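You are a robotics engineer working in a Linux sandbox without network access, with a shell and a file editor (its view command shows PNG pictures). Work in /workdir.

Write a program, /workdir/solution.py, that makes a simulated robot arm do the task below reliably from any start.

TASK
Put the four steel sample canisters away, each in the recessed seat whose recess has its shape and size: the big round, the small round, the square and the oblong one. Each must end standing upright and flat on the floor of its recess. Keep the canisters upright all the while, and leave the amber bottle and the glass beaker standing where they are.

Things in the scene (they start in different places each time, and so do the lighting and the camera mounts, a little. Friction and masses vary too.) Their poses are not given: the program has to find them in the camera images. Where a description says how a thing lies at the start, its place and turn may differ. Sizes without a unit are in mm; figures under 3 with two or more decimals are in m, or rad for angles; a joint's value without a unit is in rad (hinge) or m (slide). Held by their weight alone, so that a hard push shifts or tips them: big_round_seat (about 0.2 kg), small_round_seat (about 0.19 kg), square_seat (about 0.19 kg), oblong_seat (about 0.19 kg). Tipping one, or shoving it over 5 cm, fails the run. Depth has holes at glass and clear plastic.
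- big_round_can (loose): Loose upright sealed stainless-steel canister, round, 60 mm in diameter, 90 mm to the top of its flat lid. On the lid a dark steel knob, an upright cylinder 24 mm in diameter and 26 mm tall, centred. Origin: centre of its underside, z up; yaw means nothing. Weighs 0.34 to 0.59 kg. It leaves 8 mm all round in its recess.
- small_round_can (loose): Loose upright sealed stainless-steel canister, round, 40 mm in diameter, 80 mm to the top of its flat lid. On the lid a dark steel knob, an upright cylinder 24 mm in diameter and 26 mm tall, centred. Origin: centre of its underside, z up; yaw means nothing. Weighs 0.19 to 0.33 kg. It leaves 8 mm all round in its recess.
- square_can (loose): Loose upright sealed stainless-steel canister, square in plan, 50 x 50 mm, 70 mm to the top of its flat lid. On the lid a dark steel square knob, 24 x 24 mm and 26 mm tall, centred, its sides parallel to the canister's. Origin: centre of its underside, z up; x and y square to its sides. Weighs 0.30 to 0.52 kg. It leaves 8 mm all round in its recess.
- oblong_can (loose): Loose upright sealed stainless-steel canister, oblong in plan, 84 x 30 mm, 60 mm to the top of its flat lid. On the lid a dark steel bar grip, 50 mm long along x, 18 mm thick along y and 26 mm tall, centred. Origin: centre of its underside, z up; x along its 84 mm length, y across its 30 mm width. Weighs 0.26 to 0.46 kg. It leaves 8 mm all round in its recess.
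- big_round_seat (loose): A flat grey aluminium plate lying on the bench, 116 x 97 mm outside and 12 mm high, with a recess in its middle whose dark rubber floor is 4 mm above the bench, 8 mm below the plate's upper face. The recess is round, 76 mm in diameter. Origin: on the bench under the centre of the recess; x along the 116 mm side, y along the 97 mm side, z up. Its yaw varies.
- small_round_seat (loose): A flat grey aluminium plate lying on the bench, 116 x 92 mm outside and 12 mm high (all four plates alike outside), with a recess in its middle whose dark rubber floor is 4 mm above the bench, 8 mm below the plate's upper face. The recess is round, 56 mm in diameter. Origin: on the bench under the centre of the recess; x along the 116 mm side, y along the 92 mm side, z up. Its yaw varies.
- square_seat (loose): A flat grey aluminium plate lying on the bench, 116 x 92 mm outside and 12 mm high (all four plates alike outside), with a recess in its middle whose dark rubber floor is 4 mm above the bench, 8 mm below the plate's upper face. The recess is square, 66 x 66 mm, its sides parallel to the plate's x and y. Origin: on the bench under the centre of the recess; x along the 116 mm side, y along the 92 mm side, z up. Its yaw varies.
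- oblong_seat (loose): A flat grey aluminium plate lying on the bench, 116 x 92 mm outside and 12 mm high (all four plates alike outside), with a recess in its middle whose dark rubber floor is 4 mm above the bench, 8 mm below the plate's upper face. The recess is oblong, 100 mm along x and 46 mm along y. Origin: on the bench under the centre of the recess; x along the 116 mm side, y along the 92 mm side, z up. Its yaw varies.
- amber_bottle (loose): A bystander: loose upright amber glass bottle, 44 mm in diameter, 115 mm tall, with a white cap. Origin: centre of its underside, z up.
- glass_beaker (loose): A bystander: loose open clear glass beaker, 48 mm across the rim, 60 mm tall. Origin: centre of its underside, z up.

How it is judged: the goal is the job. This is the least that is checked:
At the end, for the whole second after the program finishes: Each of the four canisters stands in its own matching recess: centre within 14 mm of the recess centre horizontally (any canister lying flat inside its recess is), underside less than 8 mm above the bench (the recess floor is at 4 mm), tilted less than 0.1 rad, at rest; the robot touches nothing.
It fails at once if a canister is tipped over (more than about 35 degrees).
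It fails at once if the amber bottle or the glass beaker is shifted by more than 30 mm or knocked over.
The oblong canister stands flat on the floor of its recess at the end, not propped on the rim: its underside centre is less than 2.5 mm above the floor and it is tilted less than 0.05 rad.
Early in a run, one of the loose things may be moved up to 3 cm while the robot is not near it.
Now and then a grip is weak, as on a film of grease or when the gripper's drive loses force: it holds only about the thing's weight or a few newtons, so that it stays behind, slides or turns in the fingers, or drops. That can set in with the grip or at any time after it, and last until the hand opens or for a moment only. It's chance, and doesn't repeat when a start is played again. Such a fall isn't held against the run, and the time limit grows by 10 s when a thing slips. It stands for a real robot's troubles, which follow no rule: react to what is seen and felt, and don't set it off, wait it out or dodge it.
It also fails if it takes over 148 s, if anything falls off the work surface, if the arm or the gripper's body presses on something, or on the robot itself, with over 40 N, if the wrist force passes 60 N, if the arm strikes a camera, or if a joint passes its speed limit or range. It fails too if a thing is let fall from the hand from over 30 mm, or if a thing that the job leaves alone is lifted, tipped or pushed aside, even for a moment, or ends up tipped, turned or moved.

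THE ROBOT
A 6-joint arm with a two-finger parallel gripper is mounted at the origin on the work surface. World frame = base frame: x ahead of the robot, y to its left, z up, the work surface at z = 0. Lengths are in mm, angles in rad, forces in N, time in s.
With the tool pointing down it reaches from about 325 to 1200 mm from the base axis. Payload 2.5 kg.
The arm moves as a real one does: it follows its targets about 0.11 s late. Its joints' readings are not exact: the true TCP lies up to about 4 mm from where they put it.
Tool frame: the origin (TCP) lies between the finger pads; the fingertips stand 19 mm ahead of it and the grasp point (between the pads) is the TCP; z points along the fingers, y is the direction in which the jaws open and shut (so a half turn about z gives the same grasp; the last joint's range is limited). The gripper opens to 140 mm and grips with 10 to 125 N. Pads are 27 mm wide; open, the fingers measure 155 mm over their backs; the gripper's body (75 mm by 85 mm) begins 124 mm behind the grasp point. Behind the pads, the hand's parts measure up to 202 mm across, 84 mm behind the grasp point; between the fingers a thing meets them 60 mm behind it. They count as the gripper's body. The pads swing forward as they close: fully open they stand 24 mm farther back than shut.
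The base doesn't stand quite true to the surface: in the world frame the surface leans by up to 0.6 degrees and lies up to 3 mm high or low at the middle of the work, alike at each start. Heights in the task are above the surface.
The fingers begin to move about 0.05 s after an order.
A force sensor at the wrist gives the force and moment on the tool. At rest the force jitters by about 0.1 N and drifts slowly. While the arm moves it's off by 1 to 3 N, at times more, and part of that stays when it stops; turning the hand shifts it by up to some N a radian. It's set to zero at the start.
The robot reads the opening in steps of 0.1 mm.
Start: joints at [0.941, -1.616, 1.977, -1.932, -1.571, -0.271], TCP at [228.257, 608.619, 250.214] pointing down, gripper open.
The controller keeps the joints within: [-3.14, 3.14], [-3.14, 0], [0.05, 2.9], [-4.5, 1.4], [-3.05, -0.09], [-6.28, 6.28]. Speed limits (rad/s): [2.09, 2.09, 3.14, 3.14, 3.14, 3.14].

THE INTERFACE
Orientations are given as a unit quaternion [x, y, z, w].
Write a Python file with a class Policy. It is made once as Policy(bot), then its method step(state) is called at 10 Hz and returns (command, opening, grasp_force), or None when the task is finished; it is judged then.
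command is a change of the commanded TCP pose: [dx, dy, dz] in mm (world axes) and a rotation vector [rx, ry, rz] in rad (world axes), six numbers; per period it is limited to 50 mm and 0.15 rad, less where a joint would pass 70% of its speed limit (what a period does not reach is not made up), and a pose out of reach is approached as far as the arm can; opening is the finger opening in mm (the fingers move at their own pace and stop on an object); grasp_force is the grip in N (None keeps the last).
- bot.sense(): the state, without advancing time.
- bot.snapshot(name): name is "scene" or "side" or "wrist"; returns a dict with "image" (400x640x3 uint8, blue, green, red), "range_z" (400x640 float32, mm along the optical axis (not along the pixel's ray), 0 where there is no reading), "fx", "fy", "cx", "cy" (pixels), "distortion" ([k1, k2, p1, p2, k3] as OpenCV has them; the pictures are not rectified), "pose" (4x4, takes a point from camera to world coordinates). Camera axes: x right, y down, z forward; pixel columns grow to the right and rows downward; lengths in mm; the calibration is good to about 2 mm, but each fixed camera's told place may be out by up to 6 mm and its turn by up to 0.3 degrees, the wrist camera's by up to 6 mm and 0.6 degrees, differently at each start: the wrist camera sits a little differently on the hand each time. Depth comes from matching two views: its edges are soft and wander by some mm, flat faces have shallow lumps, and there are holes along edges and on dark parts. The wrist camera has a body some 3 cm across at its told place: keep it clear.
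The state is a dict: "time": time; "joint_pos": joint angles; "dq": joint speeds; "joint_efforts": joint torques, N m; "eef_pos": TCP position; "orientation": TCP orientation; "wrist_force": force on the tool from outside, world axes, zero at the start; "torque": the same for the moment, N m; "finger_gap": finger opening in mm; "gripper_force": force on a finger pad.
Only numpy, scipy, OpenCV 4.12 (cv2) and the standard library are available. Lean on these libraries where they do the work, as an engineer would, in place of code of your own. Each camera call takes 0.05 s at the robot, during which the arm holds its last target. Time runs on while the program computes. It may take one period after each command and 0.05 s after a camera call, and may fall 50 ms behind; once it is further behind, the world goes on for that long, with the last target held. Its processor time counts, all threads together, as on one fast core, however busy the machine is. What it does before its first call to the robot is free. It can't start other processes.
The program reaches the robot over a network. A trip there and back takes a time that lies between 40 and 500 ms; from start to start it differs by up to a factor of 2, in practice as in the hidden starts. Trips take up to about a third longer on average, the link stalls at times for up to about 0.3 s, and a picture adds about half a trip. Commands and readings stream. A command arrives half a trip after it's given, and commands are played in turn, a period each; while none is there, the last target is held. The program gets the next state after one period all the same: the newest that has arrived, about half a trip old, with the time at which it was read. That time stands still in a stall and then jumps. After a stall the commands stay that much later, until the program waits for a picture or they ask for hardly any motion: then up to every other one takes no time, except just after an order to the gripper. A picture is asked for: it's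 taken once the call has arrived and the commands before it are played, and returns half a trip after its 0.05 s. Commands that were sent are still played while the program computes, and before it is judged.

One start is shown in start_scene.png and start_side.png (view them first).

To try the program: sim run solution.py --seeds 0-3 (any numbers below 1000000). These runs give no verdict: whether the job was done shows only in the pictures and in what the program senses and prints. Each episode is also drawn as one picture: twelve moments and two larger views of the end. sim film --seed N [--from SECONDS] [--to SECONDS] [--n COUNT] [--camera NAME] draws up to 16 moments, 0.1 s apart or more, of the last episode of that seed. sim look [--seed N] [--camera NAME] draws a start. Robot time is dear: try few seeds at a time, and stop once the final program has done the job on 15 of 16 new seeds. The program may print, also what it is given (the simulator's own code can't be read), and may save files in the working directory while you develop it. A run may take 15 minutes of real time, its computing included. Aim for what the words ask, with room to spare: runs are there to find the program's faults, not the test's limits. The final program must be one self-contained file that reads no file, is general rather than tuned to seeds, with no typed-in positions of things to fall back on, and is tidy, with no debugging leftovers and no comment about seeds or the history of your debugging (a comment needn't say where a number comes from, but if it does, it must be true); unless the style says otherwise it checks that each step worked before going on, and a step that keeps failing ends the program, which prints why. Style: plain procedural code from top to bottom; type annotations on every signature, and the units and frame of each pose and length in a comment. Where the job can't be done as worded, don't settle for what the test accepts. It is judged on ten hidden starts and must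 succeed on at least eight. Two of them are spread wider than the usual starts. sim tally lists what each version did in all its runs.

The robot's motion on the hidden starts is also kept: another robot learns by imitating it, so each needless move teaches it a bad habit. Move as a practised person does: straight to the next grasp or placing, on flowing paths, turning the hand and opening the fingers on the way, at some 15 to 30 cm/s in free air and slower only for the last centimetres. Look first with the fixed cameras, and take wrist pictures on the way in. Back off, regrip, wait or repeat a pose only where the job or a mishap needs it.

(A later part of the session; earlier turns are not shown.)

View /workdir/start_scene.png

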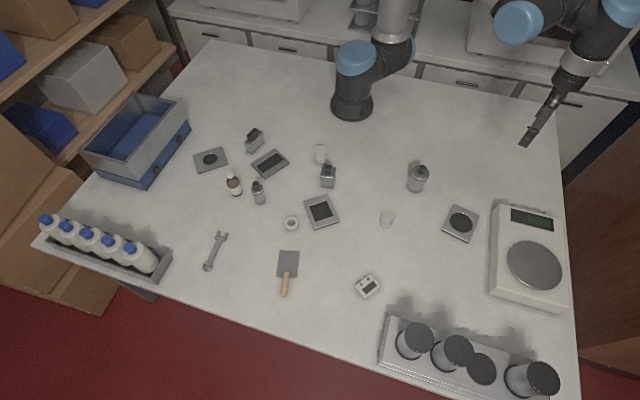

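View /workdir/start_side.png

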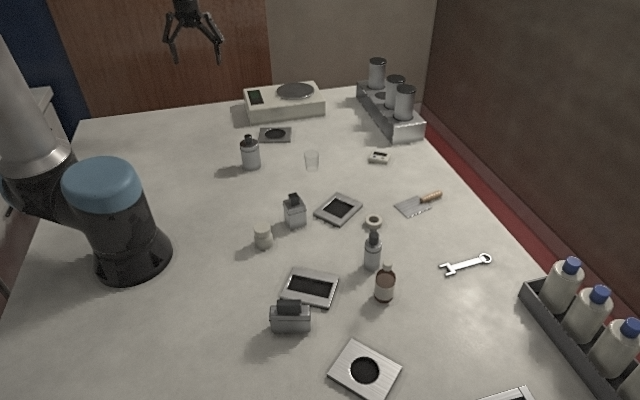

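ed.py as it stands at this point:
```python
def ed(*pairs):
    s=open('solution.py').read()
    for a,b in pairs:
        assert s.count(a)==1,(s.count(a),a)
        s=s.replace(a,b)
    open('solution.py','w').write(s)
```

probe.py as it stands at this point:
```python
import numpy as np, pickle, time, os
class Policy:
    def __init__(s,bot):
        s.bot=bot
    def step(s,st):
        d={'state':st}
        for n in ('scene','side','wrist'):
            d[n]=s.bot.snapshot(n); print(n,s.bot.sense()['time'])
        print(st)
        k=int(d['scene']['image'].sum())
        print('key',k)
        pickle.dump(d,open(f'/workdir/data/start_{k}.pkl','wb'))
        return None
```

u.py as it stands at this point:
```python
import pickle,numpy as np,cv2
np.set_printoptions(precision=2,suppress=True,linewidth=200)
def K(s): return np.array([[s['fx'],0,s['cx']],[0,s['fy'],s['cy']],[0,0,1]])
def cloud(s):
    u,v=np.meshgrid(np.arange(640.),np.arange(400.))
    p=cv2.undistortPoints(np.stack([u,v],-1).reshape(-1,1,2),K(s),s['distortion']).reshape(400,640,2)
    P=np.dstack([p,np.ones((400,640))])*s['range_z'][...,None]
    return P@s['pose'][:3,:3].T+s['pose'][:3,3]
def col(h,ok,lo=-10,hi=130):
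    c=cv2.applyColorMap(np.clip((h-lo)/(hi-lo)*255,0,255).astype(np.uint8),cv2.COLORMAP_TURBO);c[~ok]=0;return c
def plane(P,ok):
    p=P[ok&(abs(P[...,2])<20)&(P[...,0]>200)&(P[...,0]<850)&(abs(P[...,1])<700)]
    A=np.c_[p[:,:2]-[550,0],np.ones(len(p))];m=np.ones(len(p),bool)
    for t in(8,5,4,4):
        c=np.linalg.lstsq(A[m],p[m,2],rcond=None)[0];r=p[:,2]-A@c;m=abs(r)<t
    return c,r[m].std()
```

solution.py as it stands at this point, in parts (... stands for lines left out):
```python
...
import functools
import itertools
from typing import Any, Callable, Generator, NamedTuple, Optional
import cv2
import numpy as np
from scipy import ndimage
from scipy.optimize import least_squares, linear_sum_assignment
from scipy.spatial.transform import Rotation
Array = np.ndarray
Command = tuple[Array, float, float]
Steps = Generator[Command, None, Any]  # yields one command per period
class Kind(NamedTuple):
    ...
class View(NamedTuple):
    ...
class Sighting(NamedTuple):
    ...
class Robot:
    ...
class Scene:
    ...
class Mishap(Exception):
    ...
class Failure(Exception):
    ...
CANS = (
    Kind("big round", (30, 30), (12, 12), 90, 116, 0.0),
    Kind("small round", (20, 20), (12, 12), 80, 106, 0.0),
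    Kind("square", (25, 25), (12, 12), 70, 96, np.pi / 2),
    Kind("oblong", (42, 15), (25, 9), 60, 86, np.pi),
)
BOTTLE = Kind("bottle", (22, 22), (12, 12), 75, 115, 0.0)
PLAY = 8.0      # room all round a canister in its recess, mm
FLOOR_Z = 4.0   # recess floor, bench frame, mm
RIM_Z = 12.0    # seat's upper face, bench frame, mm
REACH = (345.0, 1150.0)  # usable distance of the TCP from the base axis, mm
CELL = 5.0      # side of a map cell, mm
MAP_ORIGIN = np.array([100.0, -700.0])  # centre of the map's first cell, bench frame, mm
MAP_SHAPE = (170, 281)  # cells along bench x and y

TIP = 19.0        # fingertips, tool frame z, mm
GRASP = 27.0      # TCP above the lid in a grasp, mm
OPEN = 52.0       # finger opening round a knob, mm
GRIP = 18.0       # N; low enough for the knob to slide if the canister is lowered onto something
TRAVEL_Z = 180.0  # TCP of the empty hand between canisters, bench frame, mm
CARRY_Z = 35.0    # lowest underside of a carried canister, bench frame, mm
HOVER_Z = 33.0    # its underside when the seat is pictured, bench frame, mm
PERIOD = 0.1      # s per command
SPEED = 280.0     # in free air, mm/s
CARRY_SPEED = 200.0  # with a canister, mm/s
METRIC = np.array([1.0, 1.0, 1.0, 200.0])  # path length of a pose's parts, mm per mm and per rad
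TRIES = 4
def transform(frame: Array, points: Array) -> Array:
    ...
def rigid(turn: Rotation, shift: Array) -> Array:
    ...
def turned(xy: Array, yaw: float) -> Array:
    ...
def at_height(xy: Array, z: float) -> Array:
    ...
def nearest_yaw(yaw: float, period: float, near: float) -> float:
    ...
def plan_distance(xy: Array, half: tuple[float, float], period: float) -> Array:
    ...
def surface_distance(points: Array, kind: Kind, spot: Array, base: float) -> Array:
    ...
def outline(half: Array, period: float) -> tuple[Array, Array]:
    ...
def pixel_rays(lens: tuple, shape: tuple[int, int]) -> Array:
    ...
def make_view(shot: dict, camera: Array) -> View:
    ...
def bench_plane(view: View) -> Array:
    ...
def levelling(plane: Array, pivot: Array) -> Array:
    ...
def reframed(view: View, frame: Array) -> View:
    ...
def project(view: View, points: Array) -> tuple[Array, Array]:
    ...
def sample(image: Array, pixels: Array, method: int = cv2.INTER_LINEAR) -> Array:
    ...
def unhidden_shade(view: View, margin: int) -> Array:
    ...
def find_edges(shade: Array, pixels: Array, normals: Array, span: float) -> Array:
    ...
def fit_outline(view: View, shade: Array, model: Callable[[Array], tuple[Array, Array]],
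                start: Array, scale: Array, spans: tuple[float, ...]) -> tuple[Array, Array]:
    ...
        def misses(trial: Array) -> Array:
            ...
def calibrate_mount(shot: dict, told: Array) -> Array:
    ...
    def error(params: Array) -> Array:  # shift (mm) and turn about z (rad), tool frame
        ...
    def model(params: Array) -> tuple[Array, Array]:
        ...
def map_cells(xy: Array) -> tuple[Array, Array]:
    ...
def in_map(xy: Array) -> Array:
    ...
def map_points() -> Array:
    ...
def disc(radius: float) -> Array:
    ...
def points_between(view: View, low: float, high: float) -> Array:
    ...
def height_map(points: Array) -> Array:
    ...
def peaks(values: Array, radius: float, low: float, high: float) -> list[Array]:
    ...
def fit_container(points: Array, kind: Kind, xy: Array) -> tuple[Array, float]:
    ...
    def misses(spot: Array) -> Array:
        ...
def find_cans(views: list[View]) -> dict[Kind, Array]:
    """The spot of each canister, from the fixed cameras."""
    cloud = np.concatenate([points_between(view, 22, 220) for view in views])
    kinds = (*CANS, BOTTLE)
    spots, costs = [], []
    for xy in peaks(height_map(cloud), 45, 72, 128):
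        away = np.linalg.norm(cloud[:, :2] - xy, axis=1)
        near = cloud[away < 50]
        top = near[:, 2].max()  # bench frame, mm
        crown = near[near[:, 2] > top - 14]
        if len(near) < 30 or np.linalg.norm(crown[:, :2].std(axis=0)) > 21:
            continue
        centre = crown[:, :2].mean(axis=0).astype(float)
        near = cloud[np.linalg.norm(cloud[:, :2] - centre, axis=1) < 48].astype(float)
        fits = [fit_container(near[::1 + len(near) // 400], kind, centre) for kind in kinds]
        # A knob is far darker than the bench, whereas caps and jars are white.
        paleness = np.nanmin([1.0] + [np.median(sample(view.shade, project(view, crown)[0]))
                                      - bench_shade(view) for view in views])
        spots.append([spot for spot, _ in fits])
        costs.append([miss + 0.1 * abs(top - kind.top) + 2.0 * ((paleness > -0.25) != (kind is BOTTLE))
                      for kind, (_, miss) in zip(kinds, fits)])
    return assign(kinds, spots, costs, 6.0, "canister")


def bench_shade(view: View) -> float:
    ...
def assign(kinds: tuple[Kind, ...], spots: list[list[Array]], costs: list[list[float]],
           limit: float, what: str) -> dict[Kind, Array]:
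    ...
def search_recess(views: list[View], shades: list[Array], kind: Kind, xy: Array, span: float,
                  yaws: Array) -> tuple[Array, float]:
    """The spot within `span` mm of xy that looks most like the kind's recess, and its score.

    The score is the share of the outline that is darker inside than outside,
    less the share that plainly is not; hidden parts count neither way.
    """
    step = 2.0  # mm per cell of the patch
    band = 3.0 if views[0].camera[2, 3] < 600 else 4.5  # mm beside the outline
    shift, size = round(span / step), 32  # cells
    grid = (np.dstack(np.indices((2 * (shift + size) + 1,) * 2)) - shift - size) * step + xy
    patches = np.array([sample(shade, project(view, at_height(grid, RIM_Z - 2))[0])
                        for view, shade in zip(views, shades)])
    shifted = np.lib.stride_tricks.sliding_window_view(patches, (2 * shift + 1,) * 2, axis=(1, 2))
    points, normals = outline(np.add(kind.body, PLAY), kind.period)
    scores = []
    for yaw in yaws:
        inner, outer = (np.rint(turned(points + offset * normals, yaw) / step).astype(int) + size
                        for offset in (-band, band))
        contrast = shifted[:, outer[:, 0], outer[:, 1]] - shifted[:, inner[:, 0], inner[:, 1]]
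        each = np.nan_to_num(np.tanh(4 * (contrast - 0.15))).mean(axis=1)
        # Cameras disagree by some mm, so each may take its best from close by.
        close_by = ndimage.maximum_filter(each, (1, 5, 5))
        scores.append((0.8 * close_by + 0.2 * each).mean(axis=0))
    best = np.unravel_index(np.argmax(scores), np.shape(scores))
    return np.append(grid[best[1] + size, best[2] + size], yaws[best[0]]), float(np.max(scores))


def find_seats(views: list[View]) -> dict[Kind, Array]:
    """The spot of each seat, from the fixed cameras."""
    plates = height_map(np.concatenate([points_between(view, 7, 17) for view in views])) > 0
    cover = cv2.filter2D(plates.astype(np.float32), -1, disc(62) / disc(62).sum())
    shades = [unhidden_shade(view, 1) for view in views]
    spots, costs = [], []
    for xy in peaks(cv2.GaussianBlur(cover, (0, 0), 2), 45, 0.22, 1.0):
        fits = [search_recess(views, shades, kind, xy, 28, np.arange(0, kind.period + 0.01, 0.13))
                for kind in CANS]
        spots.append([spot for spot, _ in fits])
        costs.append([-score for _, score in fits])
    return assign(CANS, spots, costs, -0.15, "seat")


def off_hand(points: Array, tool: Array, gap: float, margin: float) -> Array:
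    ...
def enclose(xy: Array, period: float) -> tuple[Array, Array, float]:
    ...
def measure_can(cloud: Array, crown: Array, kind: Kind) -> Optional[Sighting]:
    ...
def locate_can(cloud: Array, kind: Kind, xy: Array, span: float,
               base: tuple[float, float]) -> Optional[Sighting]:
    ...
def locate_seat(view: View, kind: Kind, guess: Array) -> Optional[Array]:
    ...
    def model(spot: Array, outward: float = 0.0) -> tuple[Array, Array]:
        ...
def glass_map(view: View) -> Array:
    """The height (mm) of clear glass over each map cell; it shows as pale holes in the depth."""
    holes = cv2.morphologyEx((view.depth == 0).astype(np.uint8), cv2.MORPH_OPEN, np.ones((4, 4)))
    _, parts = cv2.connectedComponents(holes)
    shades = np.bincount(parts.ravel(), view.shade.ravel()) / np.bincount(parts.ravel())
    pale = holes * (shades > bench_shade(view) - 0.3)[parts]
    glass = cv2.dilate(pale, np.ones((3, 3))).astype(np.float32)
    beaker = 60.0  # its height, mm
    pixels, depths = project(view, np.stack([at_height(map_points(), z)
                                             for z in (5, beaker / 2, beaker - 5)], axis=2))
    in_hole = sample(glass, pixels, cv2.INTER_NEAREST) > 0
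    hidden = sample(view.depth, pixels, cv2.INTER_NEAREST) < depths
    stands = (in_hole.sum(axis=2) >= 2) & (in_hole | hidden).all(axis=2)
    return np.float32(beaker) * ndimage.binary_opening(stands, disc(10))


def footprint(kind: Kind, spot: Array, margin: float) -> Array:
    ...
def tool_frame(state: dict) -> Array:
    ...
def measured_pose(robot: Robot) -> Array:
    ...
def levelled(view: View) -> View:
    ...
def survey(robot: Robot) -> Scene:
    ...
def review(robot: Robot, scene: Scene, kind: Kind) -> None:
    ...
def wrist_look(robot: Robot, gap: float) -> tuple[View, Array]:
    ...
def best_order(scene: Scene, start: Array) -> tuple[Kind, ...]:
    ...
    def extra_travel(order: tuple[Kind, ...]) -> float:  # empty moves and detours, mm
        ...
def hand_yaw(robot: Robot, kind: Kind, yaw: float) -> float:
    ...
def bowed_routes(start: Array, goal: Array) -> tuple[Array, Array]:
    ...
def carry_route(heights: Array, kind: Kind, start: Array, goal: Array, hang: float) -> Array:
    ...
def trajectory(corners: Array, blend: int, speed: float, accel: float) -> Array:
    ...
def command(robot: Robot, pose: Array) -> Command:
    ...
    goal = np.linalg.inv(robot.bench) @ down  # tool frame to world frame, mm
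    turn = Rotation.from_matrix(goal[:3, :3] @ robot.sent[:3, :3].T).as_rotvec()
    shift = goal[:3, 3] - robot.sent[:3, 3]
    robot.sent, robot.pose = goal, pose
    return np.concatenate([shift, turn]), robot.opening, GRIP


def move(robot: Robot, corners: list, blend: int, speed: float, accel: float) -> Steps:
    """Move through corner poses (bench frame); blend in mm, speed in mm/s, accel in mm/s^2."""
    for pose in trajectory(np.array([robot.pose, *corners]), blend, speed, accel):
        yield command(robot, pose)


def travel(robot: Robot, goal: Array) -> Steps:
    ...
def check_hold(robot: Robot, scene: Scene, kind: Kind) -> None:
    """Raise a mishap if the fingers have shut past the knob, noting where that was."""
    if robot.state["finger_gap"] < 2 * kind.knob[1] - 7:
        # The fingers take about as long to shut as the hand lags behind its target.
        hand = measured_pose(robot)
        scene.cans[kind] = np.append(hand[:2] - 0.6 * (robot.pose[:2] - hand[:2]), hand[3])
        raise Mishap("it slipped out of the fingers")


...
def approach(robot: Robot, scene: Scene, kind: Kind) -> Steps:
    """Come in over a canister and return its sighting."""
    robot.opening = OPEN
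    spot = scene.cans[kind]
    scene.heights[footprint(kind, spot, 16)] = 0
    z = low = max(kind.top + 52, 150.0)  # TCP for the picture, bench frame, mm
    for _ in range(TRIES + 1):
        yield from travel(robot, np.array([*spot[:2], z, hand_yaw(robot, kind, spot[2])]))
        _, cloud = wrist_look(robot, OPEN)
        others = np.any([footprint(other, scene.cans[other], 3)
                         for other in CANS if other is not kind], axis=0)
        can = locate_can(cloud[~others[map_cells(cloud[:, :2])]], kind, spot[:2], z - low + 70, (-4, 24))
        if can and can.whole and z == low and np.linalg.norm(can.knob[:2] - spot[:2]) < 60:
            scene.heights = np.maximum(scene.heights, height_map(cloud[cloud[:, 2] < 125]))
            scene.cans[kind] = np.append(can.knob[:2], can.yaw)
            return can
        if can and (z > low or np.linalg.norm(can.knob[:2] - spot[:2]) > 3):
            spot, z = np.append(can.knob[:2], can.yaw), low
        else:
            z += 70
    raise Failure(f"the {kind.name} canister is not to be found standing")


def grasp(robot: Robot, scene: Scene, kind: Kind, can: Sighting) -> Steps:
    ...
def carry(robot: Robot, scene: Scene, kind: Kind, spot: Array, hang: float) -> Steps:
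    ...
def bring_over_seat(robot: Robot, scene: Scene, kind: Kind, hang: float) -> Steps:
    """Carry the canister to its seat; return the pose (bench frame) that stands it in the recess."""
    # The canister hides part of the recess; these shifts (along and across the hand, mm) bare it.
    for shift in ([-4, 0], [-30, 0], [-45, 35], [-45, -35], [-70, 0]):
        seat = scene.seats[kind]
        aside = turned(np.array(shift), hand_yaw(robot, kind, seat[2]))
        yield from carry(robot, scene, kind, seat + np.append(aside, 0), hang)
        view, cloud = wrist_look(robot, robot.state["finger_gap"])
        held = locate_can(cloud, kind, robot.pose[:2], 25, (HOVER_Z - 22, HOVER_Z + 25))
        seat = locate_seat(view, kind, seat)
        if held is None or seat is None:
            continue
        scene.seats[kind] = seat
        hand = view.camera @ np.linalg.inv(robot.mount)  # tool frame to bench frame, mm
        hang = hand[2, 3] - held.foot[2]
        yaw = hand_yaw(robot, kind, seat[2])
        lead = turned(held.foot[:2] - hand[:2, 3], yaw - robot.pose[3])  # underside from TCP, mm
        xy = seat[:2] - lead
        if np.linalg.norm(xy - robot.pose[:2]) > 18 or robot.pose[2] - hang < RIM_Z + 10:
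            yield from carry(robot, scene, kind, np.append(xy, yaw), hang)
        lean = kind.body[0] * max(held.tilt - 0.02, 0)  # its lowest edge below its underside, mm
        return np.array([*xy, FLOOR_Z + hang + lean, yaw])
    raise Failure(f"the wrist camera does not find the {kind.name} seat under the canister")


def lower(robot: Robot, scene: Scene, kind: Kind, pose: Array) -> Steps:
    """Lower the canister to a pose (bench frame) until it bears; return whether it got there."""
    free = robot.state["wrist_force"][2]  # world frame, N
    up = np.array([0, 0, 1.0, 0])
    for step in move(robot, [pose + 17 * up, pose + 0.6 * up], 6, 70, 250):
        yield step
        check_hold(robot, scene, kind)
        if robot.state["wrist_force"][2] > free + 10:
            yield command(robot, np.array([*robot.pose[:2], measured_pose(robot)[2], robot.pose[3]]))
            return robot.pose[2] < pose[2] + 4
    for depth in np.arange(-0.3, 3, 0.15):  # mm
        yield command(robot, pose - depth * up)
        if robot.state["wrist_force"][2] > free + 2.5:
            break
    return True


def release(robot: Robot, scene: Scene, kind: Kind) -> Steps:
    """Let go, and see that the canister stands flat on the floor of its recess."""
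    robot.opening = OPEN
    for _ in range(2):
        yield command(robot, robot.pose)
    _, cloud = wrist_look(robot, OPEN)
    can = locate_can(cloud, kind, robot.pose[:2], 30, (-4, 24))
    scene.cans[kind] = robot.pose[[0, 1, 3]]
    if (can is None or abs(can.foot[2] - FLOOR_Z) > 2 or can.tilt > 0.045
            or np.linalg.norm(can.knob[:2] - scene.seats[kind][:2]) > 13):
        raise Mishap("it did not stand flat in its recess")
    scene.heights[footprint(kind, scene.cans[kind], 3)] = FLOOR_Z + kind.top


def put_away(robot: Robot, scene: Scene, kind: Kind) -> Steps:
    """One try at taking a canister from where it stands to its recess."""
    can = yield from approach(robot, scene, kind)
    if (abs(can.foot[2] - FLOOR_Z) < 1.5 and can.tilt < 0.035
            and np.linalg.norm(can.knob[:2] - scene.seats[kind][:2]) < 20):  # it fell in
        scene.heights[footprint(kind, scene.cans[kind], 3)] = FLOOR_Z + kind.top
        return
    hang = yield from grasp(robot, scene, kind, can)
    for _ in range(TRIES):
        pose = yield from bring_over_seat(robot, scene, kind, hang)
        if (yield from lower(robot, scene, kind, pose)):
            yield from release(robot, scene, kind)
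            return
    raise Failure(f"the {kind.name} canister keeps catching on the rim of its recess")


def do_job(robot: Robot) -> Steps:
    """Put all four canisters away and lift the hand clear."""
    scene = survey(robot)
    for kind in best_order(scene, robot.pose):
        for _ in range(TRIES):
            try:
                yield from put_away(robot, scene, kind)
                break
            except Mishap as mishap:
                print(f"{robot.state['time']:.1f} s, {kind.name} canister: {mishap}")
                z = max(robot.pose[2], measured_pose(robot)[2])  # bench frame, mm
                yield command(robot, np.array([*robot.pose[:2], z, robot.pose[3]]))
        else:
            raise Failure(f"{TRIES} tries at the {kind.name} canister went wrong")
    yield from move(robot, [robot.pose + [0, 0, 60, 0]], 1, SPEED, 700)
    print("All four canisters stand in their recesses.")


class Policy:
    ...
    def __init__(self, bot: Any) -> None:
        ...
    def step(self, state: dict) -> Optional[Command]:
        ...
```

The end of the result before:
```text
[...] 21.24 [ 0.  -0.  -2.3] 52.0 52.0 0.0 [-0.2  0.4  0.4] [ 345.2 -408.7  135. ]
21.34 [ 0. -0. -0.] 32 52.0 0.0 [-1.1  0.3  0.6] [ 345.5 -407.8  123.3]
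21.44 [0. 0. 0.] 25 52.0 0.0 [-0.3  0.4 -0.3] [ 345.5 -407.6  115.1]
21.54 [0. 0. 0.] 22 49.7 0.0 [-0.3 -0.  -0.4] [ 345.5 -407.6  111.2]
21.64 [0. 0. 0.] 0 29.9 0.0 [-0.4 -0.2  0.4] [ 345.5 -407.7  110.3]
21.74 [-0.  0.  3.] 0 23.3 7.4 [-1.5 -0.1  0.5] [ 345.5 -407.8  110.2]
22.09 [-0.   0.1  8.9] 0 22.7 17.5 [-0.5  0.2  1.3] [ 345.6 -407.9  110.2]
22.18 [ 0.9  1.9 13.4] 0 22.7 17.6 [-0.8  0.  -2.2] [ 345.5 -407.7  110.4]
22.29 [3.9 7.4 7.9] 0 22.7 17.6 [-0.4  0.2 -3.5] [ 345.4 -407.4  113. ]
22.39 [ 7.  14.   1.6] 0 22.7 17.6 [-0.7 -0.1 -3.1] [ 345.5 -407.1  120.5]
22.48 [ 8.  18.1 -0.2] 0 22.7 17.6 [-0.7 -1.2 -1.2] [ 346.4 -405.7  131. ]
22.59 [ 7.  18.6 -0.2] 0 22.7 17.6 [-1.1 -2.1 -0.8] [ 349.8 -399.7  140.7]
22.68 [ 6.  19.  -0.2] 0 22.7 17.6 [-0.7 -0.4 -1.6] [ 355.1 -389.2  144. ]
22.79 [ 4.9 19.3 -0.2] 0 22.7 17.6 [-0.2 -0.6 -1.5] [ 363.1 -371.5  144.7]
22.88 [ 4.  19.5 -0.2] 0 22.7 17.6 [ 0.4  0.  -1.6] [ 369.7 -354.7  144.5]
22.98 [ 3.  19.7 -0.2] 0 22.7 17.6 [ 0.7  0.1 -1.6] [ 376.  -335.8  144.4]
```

```bash
cd /workdir; python3 - <<'E'
from ed import ed
ed(("GRIP = 18.0 ","GRIP = 16.0 "),
('''        raise Mishap("it did not stand flat in its recess")
    scene.heights[footprint(kind, scene.cans[kind], 3)] = FLOOR_Z + kind.top
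''','''        raise Mishap("it did not stand flat in its recess")
    return can
'''),
('''    if (can is None or abs(can.foot[2] - FLOOR_Z) > 2 or can.tilt > 0.045
            or np.linalg.norm(can.knob[:2] - scene.seats[kind][:2]) > 13):
''','''    if can is None or not is_seated(can, scene.seats[kind]):
'''),
('''def release(robot''','''def is_seated(can: Sighting, seat: Array) -> bool:
    """Whether a canister stands flat on the floor of the recess at the spot `seat`."""
    off_centre = np.linalg.norm(can.knob[:2] - seat[:2])  # mm
    return bool(abs(can.foot[2] - FLOOR_Z) < 1.5 and can.tilt < 0.045 and off_centre < 2 * PLAY)


def release(robot'''),
('''"""Let go, and see that the canister stands flat on the floor of its recess."""''','''"""Let go, see that the canister is seated and return its sighting."""'''),
('''    if (abs(can.foot[2] - FLOOR_Z) < 1.5 and can.tilt < 0.035
            and np.linalg.norm(can.knob[:2] - scene.seats[kind][:2]) < 20):  # it fell in
        scene.heights[footprint(kind, scene.cans[kind], 3)] = FLOOR_Z + kind.top
        return
''','''    if is_seated(can, scene.seats[kind]):  # it slipped out over its recess
        return can
'''),
('''            yield from release(robot, scene, kind)
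            return
''','''            return (yield from release(robot, scene, kind))
'''),
('from where it stands to its recess."""','from where it stands to its recess; return its sighting."""'),
("                yield from put_away(","                can = yield from put_away("),
('''canister went wrong")
''','''canister went wrong")
        scene.heights[footprint(kind, scene.cans[kind], 3)] = FLOOR_Z + kind.top
        off_centre = np.linalg.norm(can.knob[:2] - scene.seats[kind][:2])  # mm
        print(f"The {kind.name} canister is seated: {off_centre:.1f} mm off centre, "
              f"underside at {can.foot[2]:.1f} mm, tilt {can.tilt:.3f} rad.")
'''),
('''    print("All four canisters stand in their recesses.")
''',''),
('''        if held is None or seat is None:
''','''        if held is None or seat is None:
            print(f"No clear view of the {kind.name} canister over its seat.")
'''),
('''        if can and (z > low or''','''        print(f"No close, full view of the {kind.name} canister.")
        if can and (z > low or'''),
('''        others = np.any([footprint(other, scene.cans[other], 3)
                         for other in CANS if other is not kind], axis=0)
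        can = locate_can(cloud[~others[map_cells(cloud[:, :2])]], kind, spot[:2], z - low + 70, (-4, 24))
''','''        unclaimed = cloud[~others[map_cells(cloud[:, :2])]]
        can = locate_can(unclaimed, kind, spot[:2], z - low + 70, STANDING_Z)
'''),
('''    z = low = max''','''    others = np.any([footprint(other, scene.cans[other], 3)
                     for other in CANS if other is not kind], axis=0)
    z = low = max'''),
("30, (-4, 24))","30, STANDING_Z)"),
('''REACH = (''','''STANDING_Z = (-4.0, 24.0)  # underside of a canister on the bench or a seat, bench frame, mm
REACH = ('''),
('''    band = 3.0 if views[0].camera[2, 3] < 600 else 4.5  # mm beside the outline
''','''    pixel = views[0].camera[2, 3] / views[0].lens[0]  # a pixel's size on the bench, mm
    band = 2.4 + 0.7 * pixel  # how far to each side of the outline the shade is read, mm
'''),
('''            yield command(robot, np.array([*robot.pose[:2], measured_pose(robot)[2], robot.pose[3]]))
''','''            yield stop_descent(robot)
'''),
('''                z = max(robot.pose[2], measured_pose(robot)[2])  # bench frame, mm
                yield command(robot, np.array([*robot.pose[:2], z, robot.pose[3]]))
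''','''                yield stop_descent(robot)
'''),
('''def move(robot''','''def stop_descent(robot: Robot) -> Command:
    """The command that keeps the hand from going lower than where it was last read."""
    z = max(robot.pose[2], measured_pose(robot)[2])  # bench frame, mm
    return command(robot, np.array([*robot.pose[:2], z, robot.pose[3]]))


def move(robot'''),
("# The fingers take about as long to shut as the hand lags behind its target.","# It fell a little way back, since the fingers take a moment to shut."),
)
E
awk 'length>100' solution.py; sed -i '/print/d' probe.py; sed -i 's/^        for n in (.*/&\n            d[n]=s.bot.snapshot(n)/' probe.py; sim run probe.py --seeds 20-35 | tail -1
cat > t6.py <<'E'
import pickle,glob,solution
from types import SimpleNamespace
from solution import *
from u import col
A=solution.assign
def assign(kinds,spots,costs,limit,what):
    c=np.array(costs);print('  ',what,len(c),np.sort(c,0)[0],np.sort(c,0)[1],end='');return A(kinds,spots,costs,limit,what)
solution.assign=assign;rows=[]
for f in sorted(glob.glob('data/start_*')):
    d=pickle.load(open(f,'rb'));r=Robot();r.state=d['state'];r.bot=SimpleNamespace(snapshot=lambda n:d[n])
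    try: sc=survey(r)
    except Failure as e: print(f,e);continue
    print((r.told_mount@np.linalg.inv(r.mount))[:3,3])
    v=levelled(make_view(d['scene'],r.bench@d['scene']['pose']));im=cv2.resize(d['scene']['image'],None,fx=1.5,fy=1.5)
    g=np.maximum(glass_map(v),glass_map(levelled(make_view(d['side'],r.bench@d['side']['pose']))))
    for q in project(v,at_height(map_points()[g>0],0.))[0]: cv2.circle(im,tuple((q*1.5).astype(int)),0,(255,0,255))
    for k,co in zip(CANS,[(0,0,255),(0,255,0),(255,100,0),(0,255,255)]):
        for h,sp,z in((np.array(k.body),sc.cans[k],k.lid),(np.add(k.body,8),sc.seats[k],12)):
            p=project(v,at_height(turned(outline(h,k.period)[0],sp[2])+sp[:2],z))[0]
            cv2.polylines(im,[cv2.convexHull(np.rint(p*1.5).astype(np.int32))],True,co)
    rows.append(im[140:410,250:730])
rows+=[rows[0]*0]*(16-len(rows))
cv2.imwrite('a.png',np.vstack([np.hstack(rows[k:k+4]) for k in range(0,16,4)]))
E
python3 t6.py
```

View /workdir/a.png

```text
        costs.append([miss + 0.1 * abs(top - kind.top) + 2.0 * ((paleness > -0.25) != (kind is BOTTLE))
    """Carry the canister to its seat; return the pose (bench frame) that stands it in the recess."""
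16 run
   canister 5 [1.92 2.31 2.41 2.34 2.07] [5.99 5.58 6.18 6.48 5.54]   seat 6 [-0.93 -1.   -0.88 -0.79] [-0.7  -0.39 -0.72 -0.37][-2.19 -1.55 -0.21]
   canister 5 [2.5  1.77 2.   2.05 2.46] [5.71 5.85 6.06 6.7  5.45]   seat 6 [-0.89 -0.89 -0.92 -0.9 ] [-0.69 -0.52 -0.65 -0.41][ 2.03 -0.33 -3.88]
   canister 6 [2.89 2.55 3.13 2.46 3.44] [5.26 5.96 5.64 6.8  5.34]   seat 7 [-0.98 -0.75 -0.99 -0.91] [-0.74 -0.53 -0.75 -0.33][-1.35 -0.25 -7.55]
   canister 5 [2.33 1.77 2.41 2.14 2.45] [6.12 5.28 6.35 6.08 6.11]   seat 6 [-0.87 -0.77 -0.99 -0.99] [-0.84 -0.58 -0.66 -0.41][ 0.16 -1.15 -5.57]
   canister 5 [2.64 2.18 2.13 2.54 4.73] [3.83 4.81 6.32 6.01 5.79]   seat 7 [-0.98 -0.99 -0.98 -0.98] [-0.88 -0.59 -0.76 -0.42][-3.4  -0.42  1.37]
   canister 5 [2.35 2.26 2.22 1.8  2.72] [5.37 5.86 5.98 6.68 4.97]   seat 6 [-0.91 -0.95 -0.91 -0.83] [-0.67 -0.46 -0.69 -0.31][ 3.6  -3.49 -0.4 ]
   canister 5 [2.99 2.77 2.53 2.17 2.44] [5.58 6.13 5.8  6.92 5.41]   seat 6 [-0.89 -0.94 -0.92 -0.91] [-0.76 -0.53 -0.67 -0.34][ 2.99  3.97 -2.82]
   canister 6 [2.47 2.87 2.52 2.43 2.49] [5.83 5.3  5.68 6.39 6.53]   seat 5 [-0.79 -0.72 -0.84 -0.89] [-0.64 -0.42 -0.54 -0.25][-3.21 -3.04 -3.2 ]
   canister 5 [2.94 2.3  2.4  2.5  2.53] [6.12 5.68 5.97 6.84 6.27]   seat 7 [-0.89 -0.76 -0.95 -0.96] [-0.79 -0.5  -0.66 -0.3 ][-1.9  -5.29 -3.2 ]
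   canister 5 [2.53 1.81 2.8  2.1  2.55] [5.77 5.95 5.94 6.61 5.23]   seat 5 [-0.98 -0.98 -1.   -0.88] [-0.86 -0.49 -0.79 -0.37][-4.35 -2.64 -4.16]
   canister 6 [2.81 2.38 2.9  2.54 3.51] [5.06 5.87 5.41 6.8  5.2 ]   seat 6 [-0.99 -0.99 -0.93 -0.96] [-0.73 -0.62 -0.76 -0.38][ 5.03 -5.93 -0.56]
   canister 5 [2.91 2.12 1.94 2.41 2.68] [5.55 5.92 6.16 6.36 5.47]   seat 5 [-0.88 -0.68 -0.92 -0.86] [-0.58 -0.44 -0.56 -0.34][-1.42 -0.14 -0.61]
   canister 5 [3.49 2.3  2.51 2.44 2.9 ] [5.92 5.66 6.34 6.07 6.13]   seat 5 [-0.99 -0.99 -0.98 -0.9 ] [-0.88 -0.59 -0.78 -0.36][ 0.84 -2.2  -5.29]
   canister 5 [2.09 2.33 2.54 2.24 2.33] [5.6  5.96 5.71 5.92 5.89]   seat 5 [-0.96 -0.92 -0.89 -0.88] [-0.61 -0.47 -0.68 -0.32][ 6.23 -1.2  -1.93]
   canister 5 [1.8  2.15 2.79 2.81 2.52] [5.38 6.7  5.78 6.38 5.52]   seat 5 [-1.   -0.76 -0.88 -0.98] [-0.69 -0.59 -0.82 -0.31][-3.08 -0.87 -5.16]
   canister 5 [2.11 2.95 2.5  3.11 2.22] [5.15 5.74 5.83 6.48 5.54]   seat 6 [-0.96 -1.   -0.98 -0.98] [-0.83 -0.56 -0.73 -0.37][ 0.95  2.99 -0.51]
```

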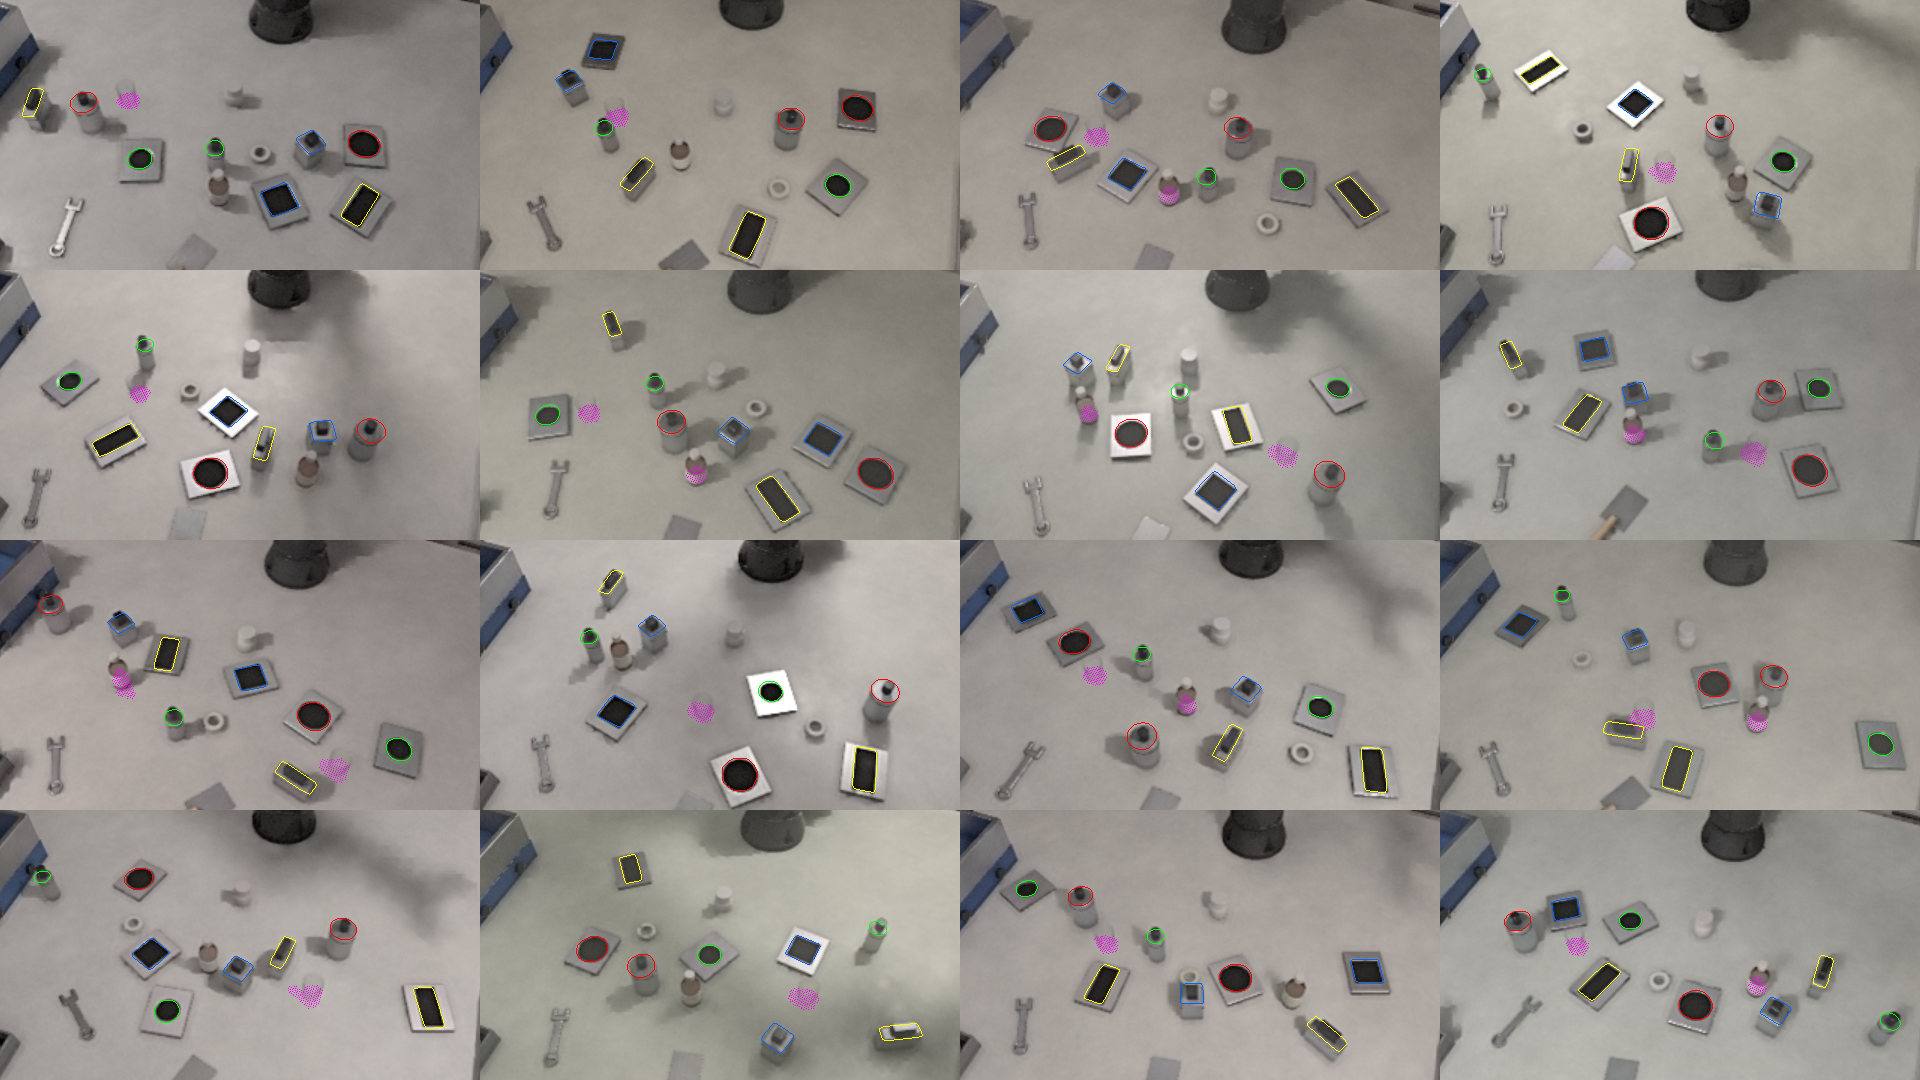

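```bash
cd /workdir; python3 - <<'E'
from ed import ed
ed(('''        costs.append([miss + 0.1 * abs(top - kind.top) + 2.0 * ((paleness > -0.25) != (kind is BOTTLE))
''','''        costs.append([miss + 0.1 * abs(top - kind.top) + 2.0 * abs(white - (kind is BOTTLE))
'''),
('''        spots.append([spot for spot, _ in fits])
        costs.append([miss''','''        white = np.interp(paleness, [-0.55, -0.15], [0, 1])
        spots.append([spot for spot, _ in fits])
        costs.append([miss'''),
("bench_shade(view) - 0.3)","bench_shade(view) - 0.6)"),
("that stands it in the recess.","that stands it there."))
E
python3 t6.py | cut -c1-75; sed -n '/^# -* looking/,$p' solution.py | sed -n '/moving/,$p' | tail -n +150; sim run solution.py --seeds 100-107 | tee final.txt
```

```text
   canister 5 [1.92 2.31 2.41 2.34 2.07] [5.99 5.58 6.18 6.48 5.54]   seat 
   canister 5 [2.5  1.77 2.   2.05 2.46] [5.71 5.85 6.06 6.7  5.45]   seat 
   canister 6 [2.89 2.55 3.13 2.46 3.44] [5.26 5.96 5.64 6.8  5.34]   seat 
   canister 5 [2.33 1.77 2.41 2.14 2.45] [6.12 5.28 6.35 6.08 6.11]   seat 
   canister 5 [2.64 2.18 2.13 2.54 4.06] [4.51 5.48 6.32 6.01 5.79]   seat 
   canister 5 [2.35 2.26 2.22 1.8  2.72] [5.37 5.86 5.98 6.68 4.97]   seat 
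   canister 5 [2.99 2.77 2.53 2.17 2.44] [5.58 6.13 5.8  6.92 5.41]   seat 
   canister 6 [2.47 2.87 2.52 2.43 2.49] [5.83 5.3  5.68 6.39 6.53]   seat 
   canister 5 [2.94 2.3  2.4  2.5  2.53] [6.12 5.68 5.97 6.84 6.27]   seat 
   canister 5 [2.53 1.81 2.8  2.1  2.55] [5.77 5.95 5.94 6.61 5.23]   seat 
   canister 6 [2.81 2.38 2.9  2.54 3.51] [5.06 5.87 5.41 6.8  5.2 ]   seat 
   canister 5 [2.91 2.12 1.94 2.41 2.68] [5.55 5.92 6.16 6.36 5.47]   seat 
   canister 5 [3.49 2.3  2.51 2.44 2.9 ] [5.92 5.66 6.34 6.07 6.13]   seat 
   canister 5 [2.09 2.33 2.54 2.24 2.33] [5.6  5.96 5.71 5.92 5.89]   seat 
   canister 5 [1.8  2.15 2.79 2.81 2.52] [5.38 6.7  5.78 6.38 5.52]   seat 
   canister 5 [2.11 2.95 2.5  3.11 2.22] [5.15 5.74 5.83 6.48 5.54]   seat 

def stop_descent(robot: Robot) -> Command:
    """The command that keeps the hand from going lower than where it was last read."""
    z = max(robot.pose[2], measured_pose(robot)[2])  # bench frame, mm
    return command(robot, np.array([*robot.pose[:2], z, robot.pose[3]]))


def move(robot: Robot, corners: list, blend: int, speed: float, accel: float) -> Steps:
    """Move through corner poses (bench frame); blend in mm, speed in mm/s, accel in mm/s^2."""
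    for pose in trajectory(np.array([robot.pose, *corners]), blend, speed, accel):
        yield command(robot, pose)


def travel(robot: Robot, goal: Array) -> Steps:
    """Take the empty hand over everything to a pose (bench frame, mm and rad)."""
    ends = np.array([robot.pose, goal])
    if np.linalg.norm(goal[:2] - robot.pose[:2]) > 60:
        ends[:, 2] = np.maximum(ends[:, 2], TRAVEL_Z)
    else:
        ends[:, 2] = ends[:, 2].max()
    routes, lengths = bowed_routes(*ends)
    yield from move(robot, [*routes[np.argmin(lengths)], goal], 40, SPEED, 700)


def check_hold(robot: Robot, scene: Scene, kind: Kind) -> None:
    """Raise a mishap if the fingers have shut past the knob, noting where that was."""
    if robot.state["finger_gap"] < 2 * kind.knob[1] - 7:
        # It fell a little way back, since the fingers take a moment to shut.
        hand = measured_pose(robot)
        scene.cans[kind] = np.append(hand[:2] - 0.6 * (robot.pose[:2] - hand[:2]), hand[3])
        raise Mishap("it slipped out of the fingers")


# ---------------------------------------------------------------- the job

def approach(robot: Robot, scene: Scene, kind: Kind) -> Steps:
    """Come in over a canister and return its sighting."""
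    robot.opening = OPEN
    spot = scene.cans[kind]
    scene.heights[footprint(kind, spot, 16)] = 0
    others = np.any([footprint(other, scene.cans[other], 3)
                     for other in CANS if other is not kind], axis=0)
    z = low = max(kind.top + 52, 150.0)  # TCP for the picture, bench frame, mm
    for _ in range(TRIES + 1):
        yield from travel(robot, np.array([*spot[:2], z, hand_yaw(robot, kind, spot[2])]))
        _, cloud = wrist_look(robot, OPEN)
        unclaimed = cloud[~others[map_cells(cloud[:, :2])]]
        can = locate_can(unclaimed, kind, spot[:2], z - low + 70, STANDING_Z)
        if can and can.whole and z == low and np.linalg.norm(can.knob[:2] - spot[:2]) < 60:
            scene.heights = np.maximum(scene.heights, height_map(cloud[cloud[:, 2] < 125]))
            scene.cans[kind] = np.append(can.knob[:2], can.yaw)
            return can
        print(f"No close, full view of the {kind.name} canister.")
        if can and (z > low or np.linalg.norm(can.knob[:2] - spot[:2]) > 3):
            spot, z = np.append(can.knob[:2], can.yaw), low
        else:
            z += 70
    raise Failure(f"the {kind.name} canister is not to be found standing")


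def grasp(robot: Robot, scene: Scene, kind: Kind, can: Sighting) -> Steps:
    """Take a canister by its knob; return how far below the TCP its underside is (mm)."""
    hang = kind.lid + GRASP + min(25 * can.tilt, 6)
    pose = np.array([*can.knob[:2], can.foot[2] + hang, hand_yaw(robot, kind, can.yaw)])
    free = robot.state["wrist_force"][2]  # world frame, N
    for step in move(robot, [pose + [0, 0, 35, 0], pose], 12, 160, 500):
        yield step
        if robot.state["wrist_force"][2] > free + 12:
            raise Mishap("the fingers met something on the way down")
    width = 2 * kind.knob[1]  # mm
    for opening in (width + 8, width + 1, width - 2, 0):  # slowing as the pads meet the knob
        robot.opening = opening
        yield command(robot, pose)
    review(robot, scene, kind)
    scene.heights[footprint(kind, scene.cans[kind], 18)] = 0
    for _ in range(5):  # the readings may be some periods late
        robot.state = robot.bot.sense()
        if abs(robot.state["finger_gap"] - width) < 6 and robot.state["gripper_force"] > GRIP / 2:
            return hang
        yield command(robot, pose)
    raise Mishap("the fingers got no firm hold of its knob")


def carry(robot: Robot, scene: Scene, kind: Kind, spot: Array, hang: float) -> Steps:
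    """Carry the canister, hanging `hang` mm below the TCP, to just over a spot (bench frame)."""
    goal = np.array([*spot[:2], HOVER_Z + hang, hand_yaw(robot, kind, spot[2])])
    route = carry_route(scene.heights, kind, robot.pose, goal, hang)
    for step in move(robot, list(route), 20, CARRY_SPEED, 600):
        yield step
        check_hold(robot, scene, kind)


def bring_over_seat(robot: Robot, scene: Scene, kind: Kind, hang: float) -> Steps:
    """Carry the canister to its seat; return the pose (bench frame) that stands it there."""
    # The canister hides part of the recess; these shifts (along and across the hand, mm) bare it.
    for shift in ([-4, 0], [-30, 0], [-45, 35], [-45, -35], [-70, 0]):
        seat = scene.seats[kind]
        aside = turned(np.array(shift), hand_yaw(robot, kind, seat[2]))
        yield from carry(robot, scene, kind, seat + np.append(aside, 0), hang)
        view, cloud = wrist_look(robot, robot.state["finger_gap"])
        held = locate_can(cloud, kind, robot.pose[:2], 25, (HOVER_Z - 22, HOVER_Z + 25))
        seat = locate_seat(view, kind, seat)
        if held is None or seat is None:
            print(f"No clear view of the {kind.name} canister over its seat.")
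            continue
        scene.seats[kind] = seat
        hand = view.camera @ np.linalg.inv(robot.mount)  # tool frame to bench frame, mm
        hang = hand[2, 3] - held.foot[2]
        yaw = hand_yaw(robot, kind, seat[2])
        lead = turned(held.foot[:2] - hand[:2, 3], yaw - robot.pose[3])  # underside from TCP, mm
        xy = seat[:2] - lead
        if np.linalg.norm(xy - robot.pose[:2]) > 18 or robot.pose[2] - hang < RIM_Z + 10:
            yield from carry(robot, scene, kind, np.append(xy, yaw), hang)
        lean = kind.body[0] * max(held.tilt - 0.02, 0)  # its lowest edge below its underside, mm
        return np.array([*xy, FLOOR_Z + hang + lean, yaw])
    raise Failure(f"the wrist camera does not find the {kind.name} seat under the canister")


def lower(robot: Robot, scene: Scene, kind: Kind, pose: Array) -> Steps:
    """Lower the canister to a pose (bench frame) until it bears; return whether it got there."""
    free = robot.state["wrist_force"][2]  # world frame, N
    up = np.array([0, 0, 1.0, 0])
    for step in move(robot, [pose + 17 * up, pose + 0.6 * up], 6, 70, 250):
        yield step
        check_hold(robot, scene, kind)
        if robot.state["wrist_force"][2] > free + 10:
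            yield stop_descent(robot)
            return robot.pose[2] < pose[2] + 4
    for depth in np.arange(-0.3, 3, 0.15):  # mm
        yield command(robot, pose - depth * up)
        if robot.state["wrist_force"][2] > free + 2.5:
            break
    return True


def is_seated(can: Sighting, seat: Array) -> bool:
    """Whether a canister stands flat on the floor of the recess at the spot `seat`."""
    off_centre = np.linalg.norm(can.knob[:2] - seat[:2])  # mm
    return bool(abs(can.foot[2] - FLOOR_Z) < 1.5 and can.tilt < 0.045 and off_centre < 2 * PLAY)


def release(robot: Robot, scene: Scene, kind: Kind) -> Steps:
    """Let go, see that the canister is seated and return its sighting."""
    robot.opening = OPEN
    for _ in range(2):
        yield command(robot, robot.pose)
    _, cloud = wrist_look(robot, OPEN)
    can = locate_can(cloud, kind, robot.pose[:2], 30, STANDING_Z)
    scene.cans[kind] = robot.pose[[0, 1, 3]]
    if can is None or not is_seated(can, scene.seats[kind]):
        raise Mishap("it did not stand flat in its recess")
    return can


def put_away(robot: Robot, scene: Scene, kind: Kind) -> Steps:
    """One try at taking a canister from where it stands to its recess; return its sighting."""
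    can = yield from approach(robot, scene, kind)
    if is_seated(can, scene.seats[kind]):  # it slipped out over its recess
        return can
    hang = yield from grasp(robot, scene, kind, can)
    for _ in range(TRIES):
        pose = yield from bring_over_seat(robot, scene, kind, hang)
        if (yield from lower(robot, scene, kind, pose)):
            return (yield from release(robot, scene, kind))
    raise Failure(f"the {kind.name} canister keeps catching on the rim of its recess")


def do_job(robot: Robot) -> Steps:
    """Put all four canisters away and lift the hand clear."""
    scene = survey(robot)
    for kind in best_order(scene, robot.pose):
        for _ in range(TRIES):
            try:
                can = yield from put_away(robot, scene, kind)
                break
            except Mishap as mishap:
                print(f"{robot.state['time']:.1f} s, {kind.name} canister: {mishap}")
                yield stop_descent(robot)
        else:
            raise Failure(f"{TRIES} tries at the {kind.name} canister went wrong")
        scene.heights[footprint(kind, scene.cans[kind], 3)] = FLOOR_Z + kind.top
        off_centre = np.linalg.norm(can.knob[:2] - scene.seats[kind][:2])  # mm
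        print(f"The {kind.name} canister is seated: {off_centre:.1f} mm off centre, "
              f"underside at {can.foot[2]:.1f} mm, tilt {can.tilt:.3f} rad.")
    yield from move(robot, [robot.pose + [0, 0, 60, 0]], 1, SPEED, 700)


class Policy:
    """Plays the job's commands, one per period."""

    def __init__(self, bot: Any) -> None:
        cv2.setNumThreads(1)
        self.robot = Robot()
        self.robot.bot = bot
        self.steps = do_job(self.robot)

    def step(self, state: dict) -> Optional[Command]:
        self.robot.state = state
        try:
            return next(self.steps, None)
        except Failure as failure:
            print(f"Stopped: {failure}")
            return None
seed 100: ran (31.62 s, 0.34 s of it while the program computed)
  peaks (forces smoothed over 0.04 s; joint_speed as a share of its limit): {'wrist_N': 5.76, 'joint_speed': 0.33}
  printed:
    The square canister is seated: 0.1 mm off centre, underside at 3.9 mm, tilt 0.003 rad.
    The big round canister is seated: 1.4 mm off centre, underside at 3.8 mm, tilt 0.002 rad.
    The oblong canister is seated: 0.5 mm off centre, underside at 3.8 mm, tilt 0.008 rad.
    The small round canister is seated: 1.1 mm off centre, underside at 3.8 mm, tilt 0.009 rad.
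seed 101: ran (38.75 s, 0.33 s of it while the program computed)
  peaks (forces smoothed over 0.04 s; joint_speed as a share of its limit): {'wrist_N': 8.25, 'joint_speed': 0.33}
  printed:
    5.2 s, small round canister: the fingers got no firm hold of its knob
    The small round canister is seated: 0.4 mm off centre, underside at 3.9 mm, tilt 0.000 rad.
    The oblong canister is seated: 0.3 mm off centre, underside at 3.9 mm, tilt 0.013 rad.
    The big round canister is seated: 0.9 mm off centre, underside at 3.9 mm, tilt 0.000 rad.
    The square canister is seated: 0.9 mm off centre, underside at 3.8 mm, tilt 0.003 rad.
seed 102: ran (36.3 s, 0.26 s of it while the program computed)
  peaks (forces smoothed over 0.04 s; joint_speed as a share of its limit): {'wrist_N': 18.23, 'joint_speed': 0.34}
  printed:
    The big round canister is seated: 0.7 mm off centre, underside at 4.1 mm, tilt 0.002 rad.
    The small round canister is seated: 2.6 mm off centre, underside at 4.2 mm, tilt 0.007 rad.
    The oblong canister is seated: 0.9 mm off centre, underside at 4.1 mm, tilt 0.022 rad.
    The square canister is seated: 2.8 mm off centre, underside at 4.2 mm, tilt 0.007 rad.
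seed 103: ran (35.68 s, 0.33 s of it while the program computed)
  peaks (forces smoothed over 0.04 s; joint_speed as a share of its limit): {'wrist_N': 10.74, 'joint_speed': 0.34}
  printed:
    The oblong canister is seated: 1.0 mm off centre, underside at 3.8 mm, tilt 0.011 rad.
    The big round canister is seated: 0.8 mm off centre, underside at 3.7 mm, tilt 0.002 rad.
    The small round canister is seated: 0.7 mm off centre, underside at 3.8 mm, tilt 0.002 rad.
    The square canister is seated: 0.9 mm off centre, underside at 3.8 mm, tilt 0.001 rad.
seed 104: ran (33.98 s, 0.2 s of it while the program computed)
  peaks (forces smoothed over 0.04 s; joint_speed as a share of its limit): {'wrist_N': 6.82, 'joint_speed': 0.36}
  printed:
    The small round canister is seated: 0.2 mm off centre, underside at 3.7 mm, tilt 0.002 rad.
    The big round canister is seated: 0.3 mm off centre, underside at 3.7 mm, tilt 0.003 rad.
    The oblong canister is seated: 0.8 mm off centre, underside at 3.8 mm, tilt 0.017 rad.
    The square canister is seated: 1.1 mm off centre, underside at 3.8 mm, tilt 0.006 rad.
seed 105: ran (39.52 s, 0.19 s of it while the program computed)
  peaks (forces smoothed over 0.04 s; joint_speed as a share of its limit): {'wrist_N': 23.31, 'joint_speed': 0.42}
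  printed:
    The square canister is seated: 1.5 mm off centre, underside at 4.3 mm, tilt 0.007 rad.
    The big round canister is seated: 0.2 mm off centre, underside at 4.3 mm, tilt 0.004 rad.
    The oblong canister is seated: 0.9 mm off centre, underside at 4.2 mm, tilt 0.006 rad.
    The small round canister is seated: 1.4 mm off centre, underside at 4.4 mm, tilt 0.006 rad.
seed 106: ran (43.15 s, 0.28 s of it while the program computed)
  peaks (forces smoothed over 0.04 s; joint_speed as a share of its limit): {'wrist_N': 18.86, 'joint_speed': 0.31}
  printed:
    The small round canister is seated: 0.8 mm off centre, underside at 4.3 mm, tilt 0.013 rad.
    The oblong canister is seated: 1.0 mm off centre, underside at 4.2 mm, tilt 0.018 rad.
    The square canister is seated: 1.4 mm off centre, underside at 4.3 mm, tilt 0.004 rad.
    The big round canister is seated: 0.8 mm off centre, underside at 4.3 mm, tilt 0.003 rad.
seed 107: ran (35.49 s, 0.32 s of it while the program computed)
  peaks (forces smoothed over 0.04 s; joint_speed as a share of its limit): {'wrist_N': 9.8, 'joint_speed': 0.28}
  printed:
    The big round canister is seated: 1.4 mm off centre, underside at 4.1 mm, tilt 0.002 rad.
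    The square canister is seated: 1.3 mm off centre, underside at 4.1 mm, tilt 0.006 rad.
    The small round canister is seated: 0.9 mm off centre, underside at 4.1 mm, tilt 0.004 rad.
    The oblong canister is seated: 0.4 mm off centre, underside at 4.0 mm, tilt 0.009 rad.
seed 100 drawn, picture: /workdir/pics/film_47_100.png
seed 101 drawn, picture: /workdir/pics/film_47_101.png
seed 102 drawn, picture: /workdir/pics/film_47_102.png
seed 103 drawn, picture: /workdir/pics/film_47_103.png
seed 104 drawn, picture: /workdir/pics/film_47_104.png
seed 105 drawn, picture: /workdir/pics/film_47_105.png
seed 106 drawn, picture: /workdir/pics/film_47_106.png
seed 107 drawn, picture: /workdir/pics/film_47_107.png
8 run
```

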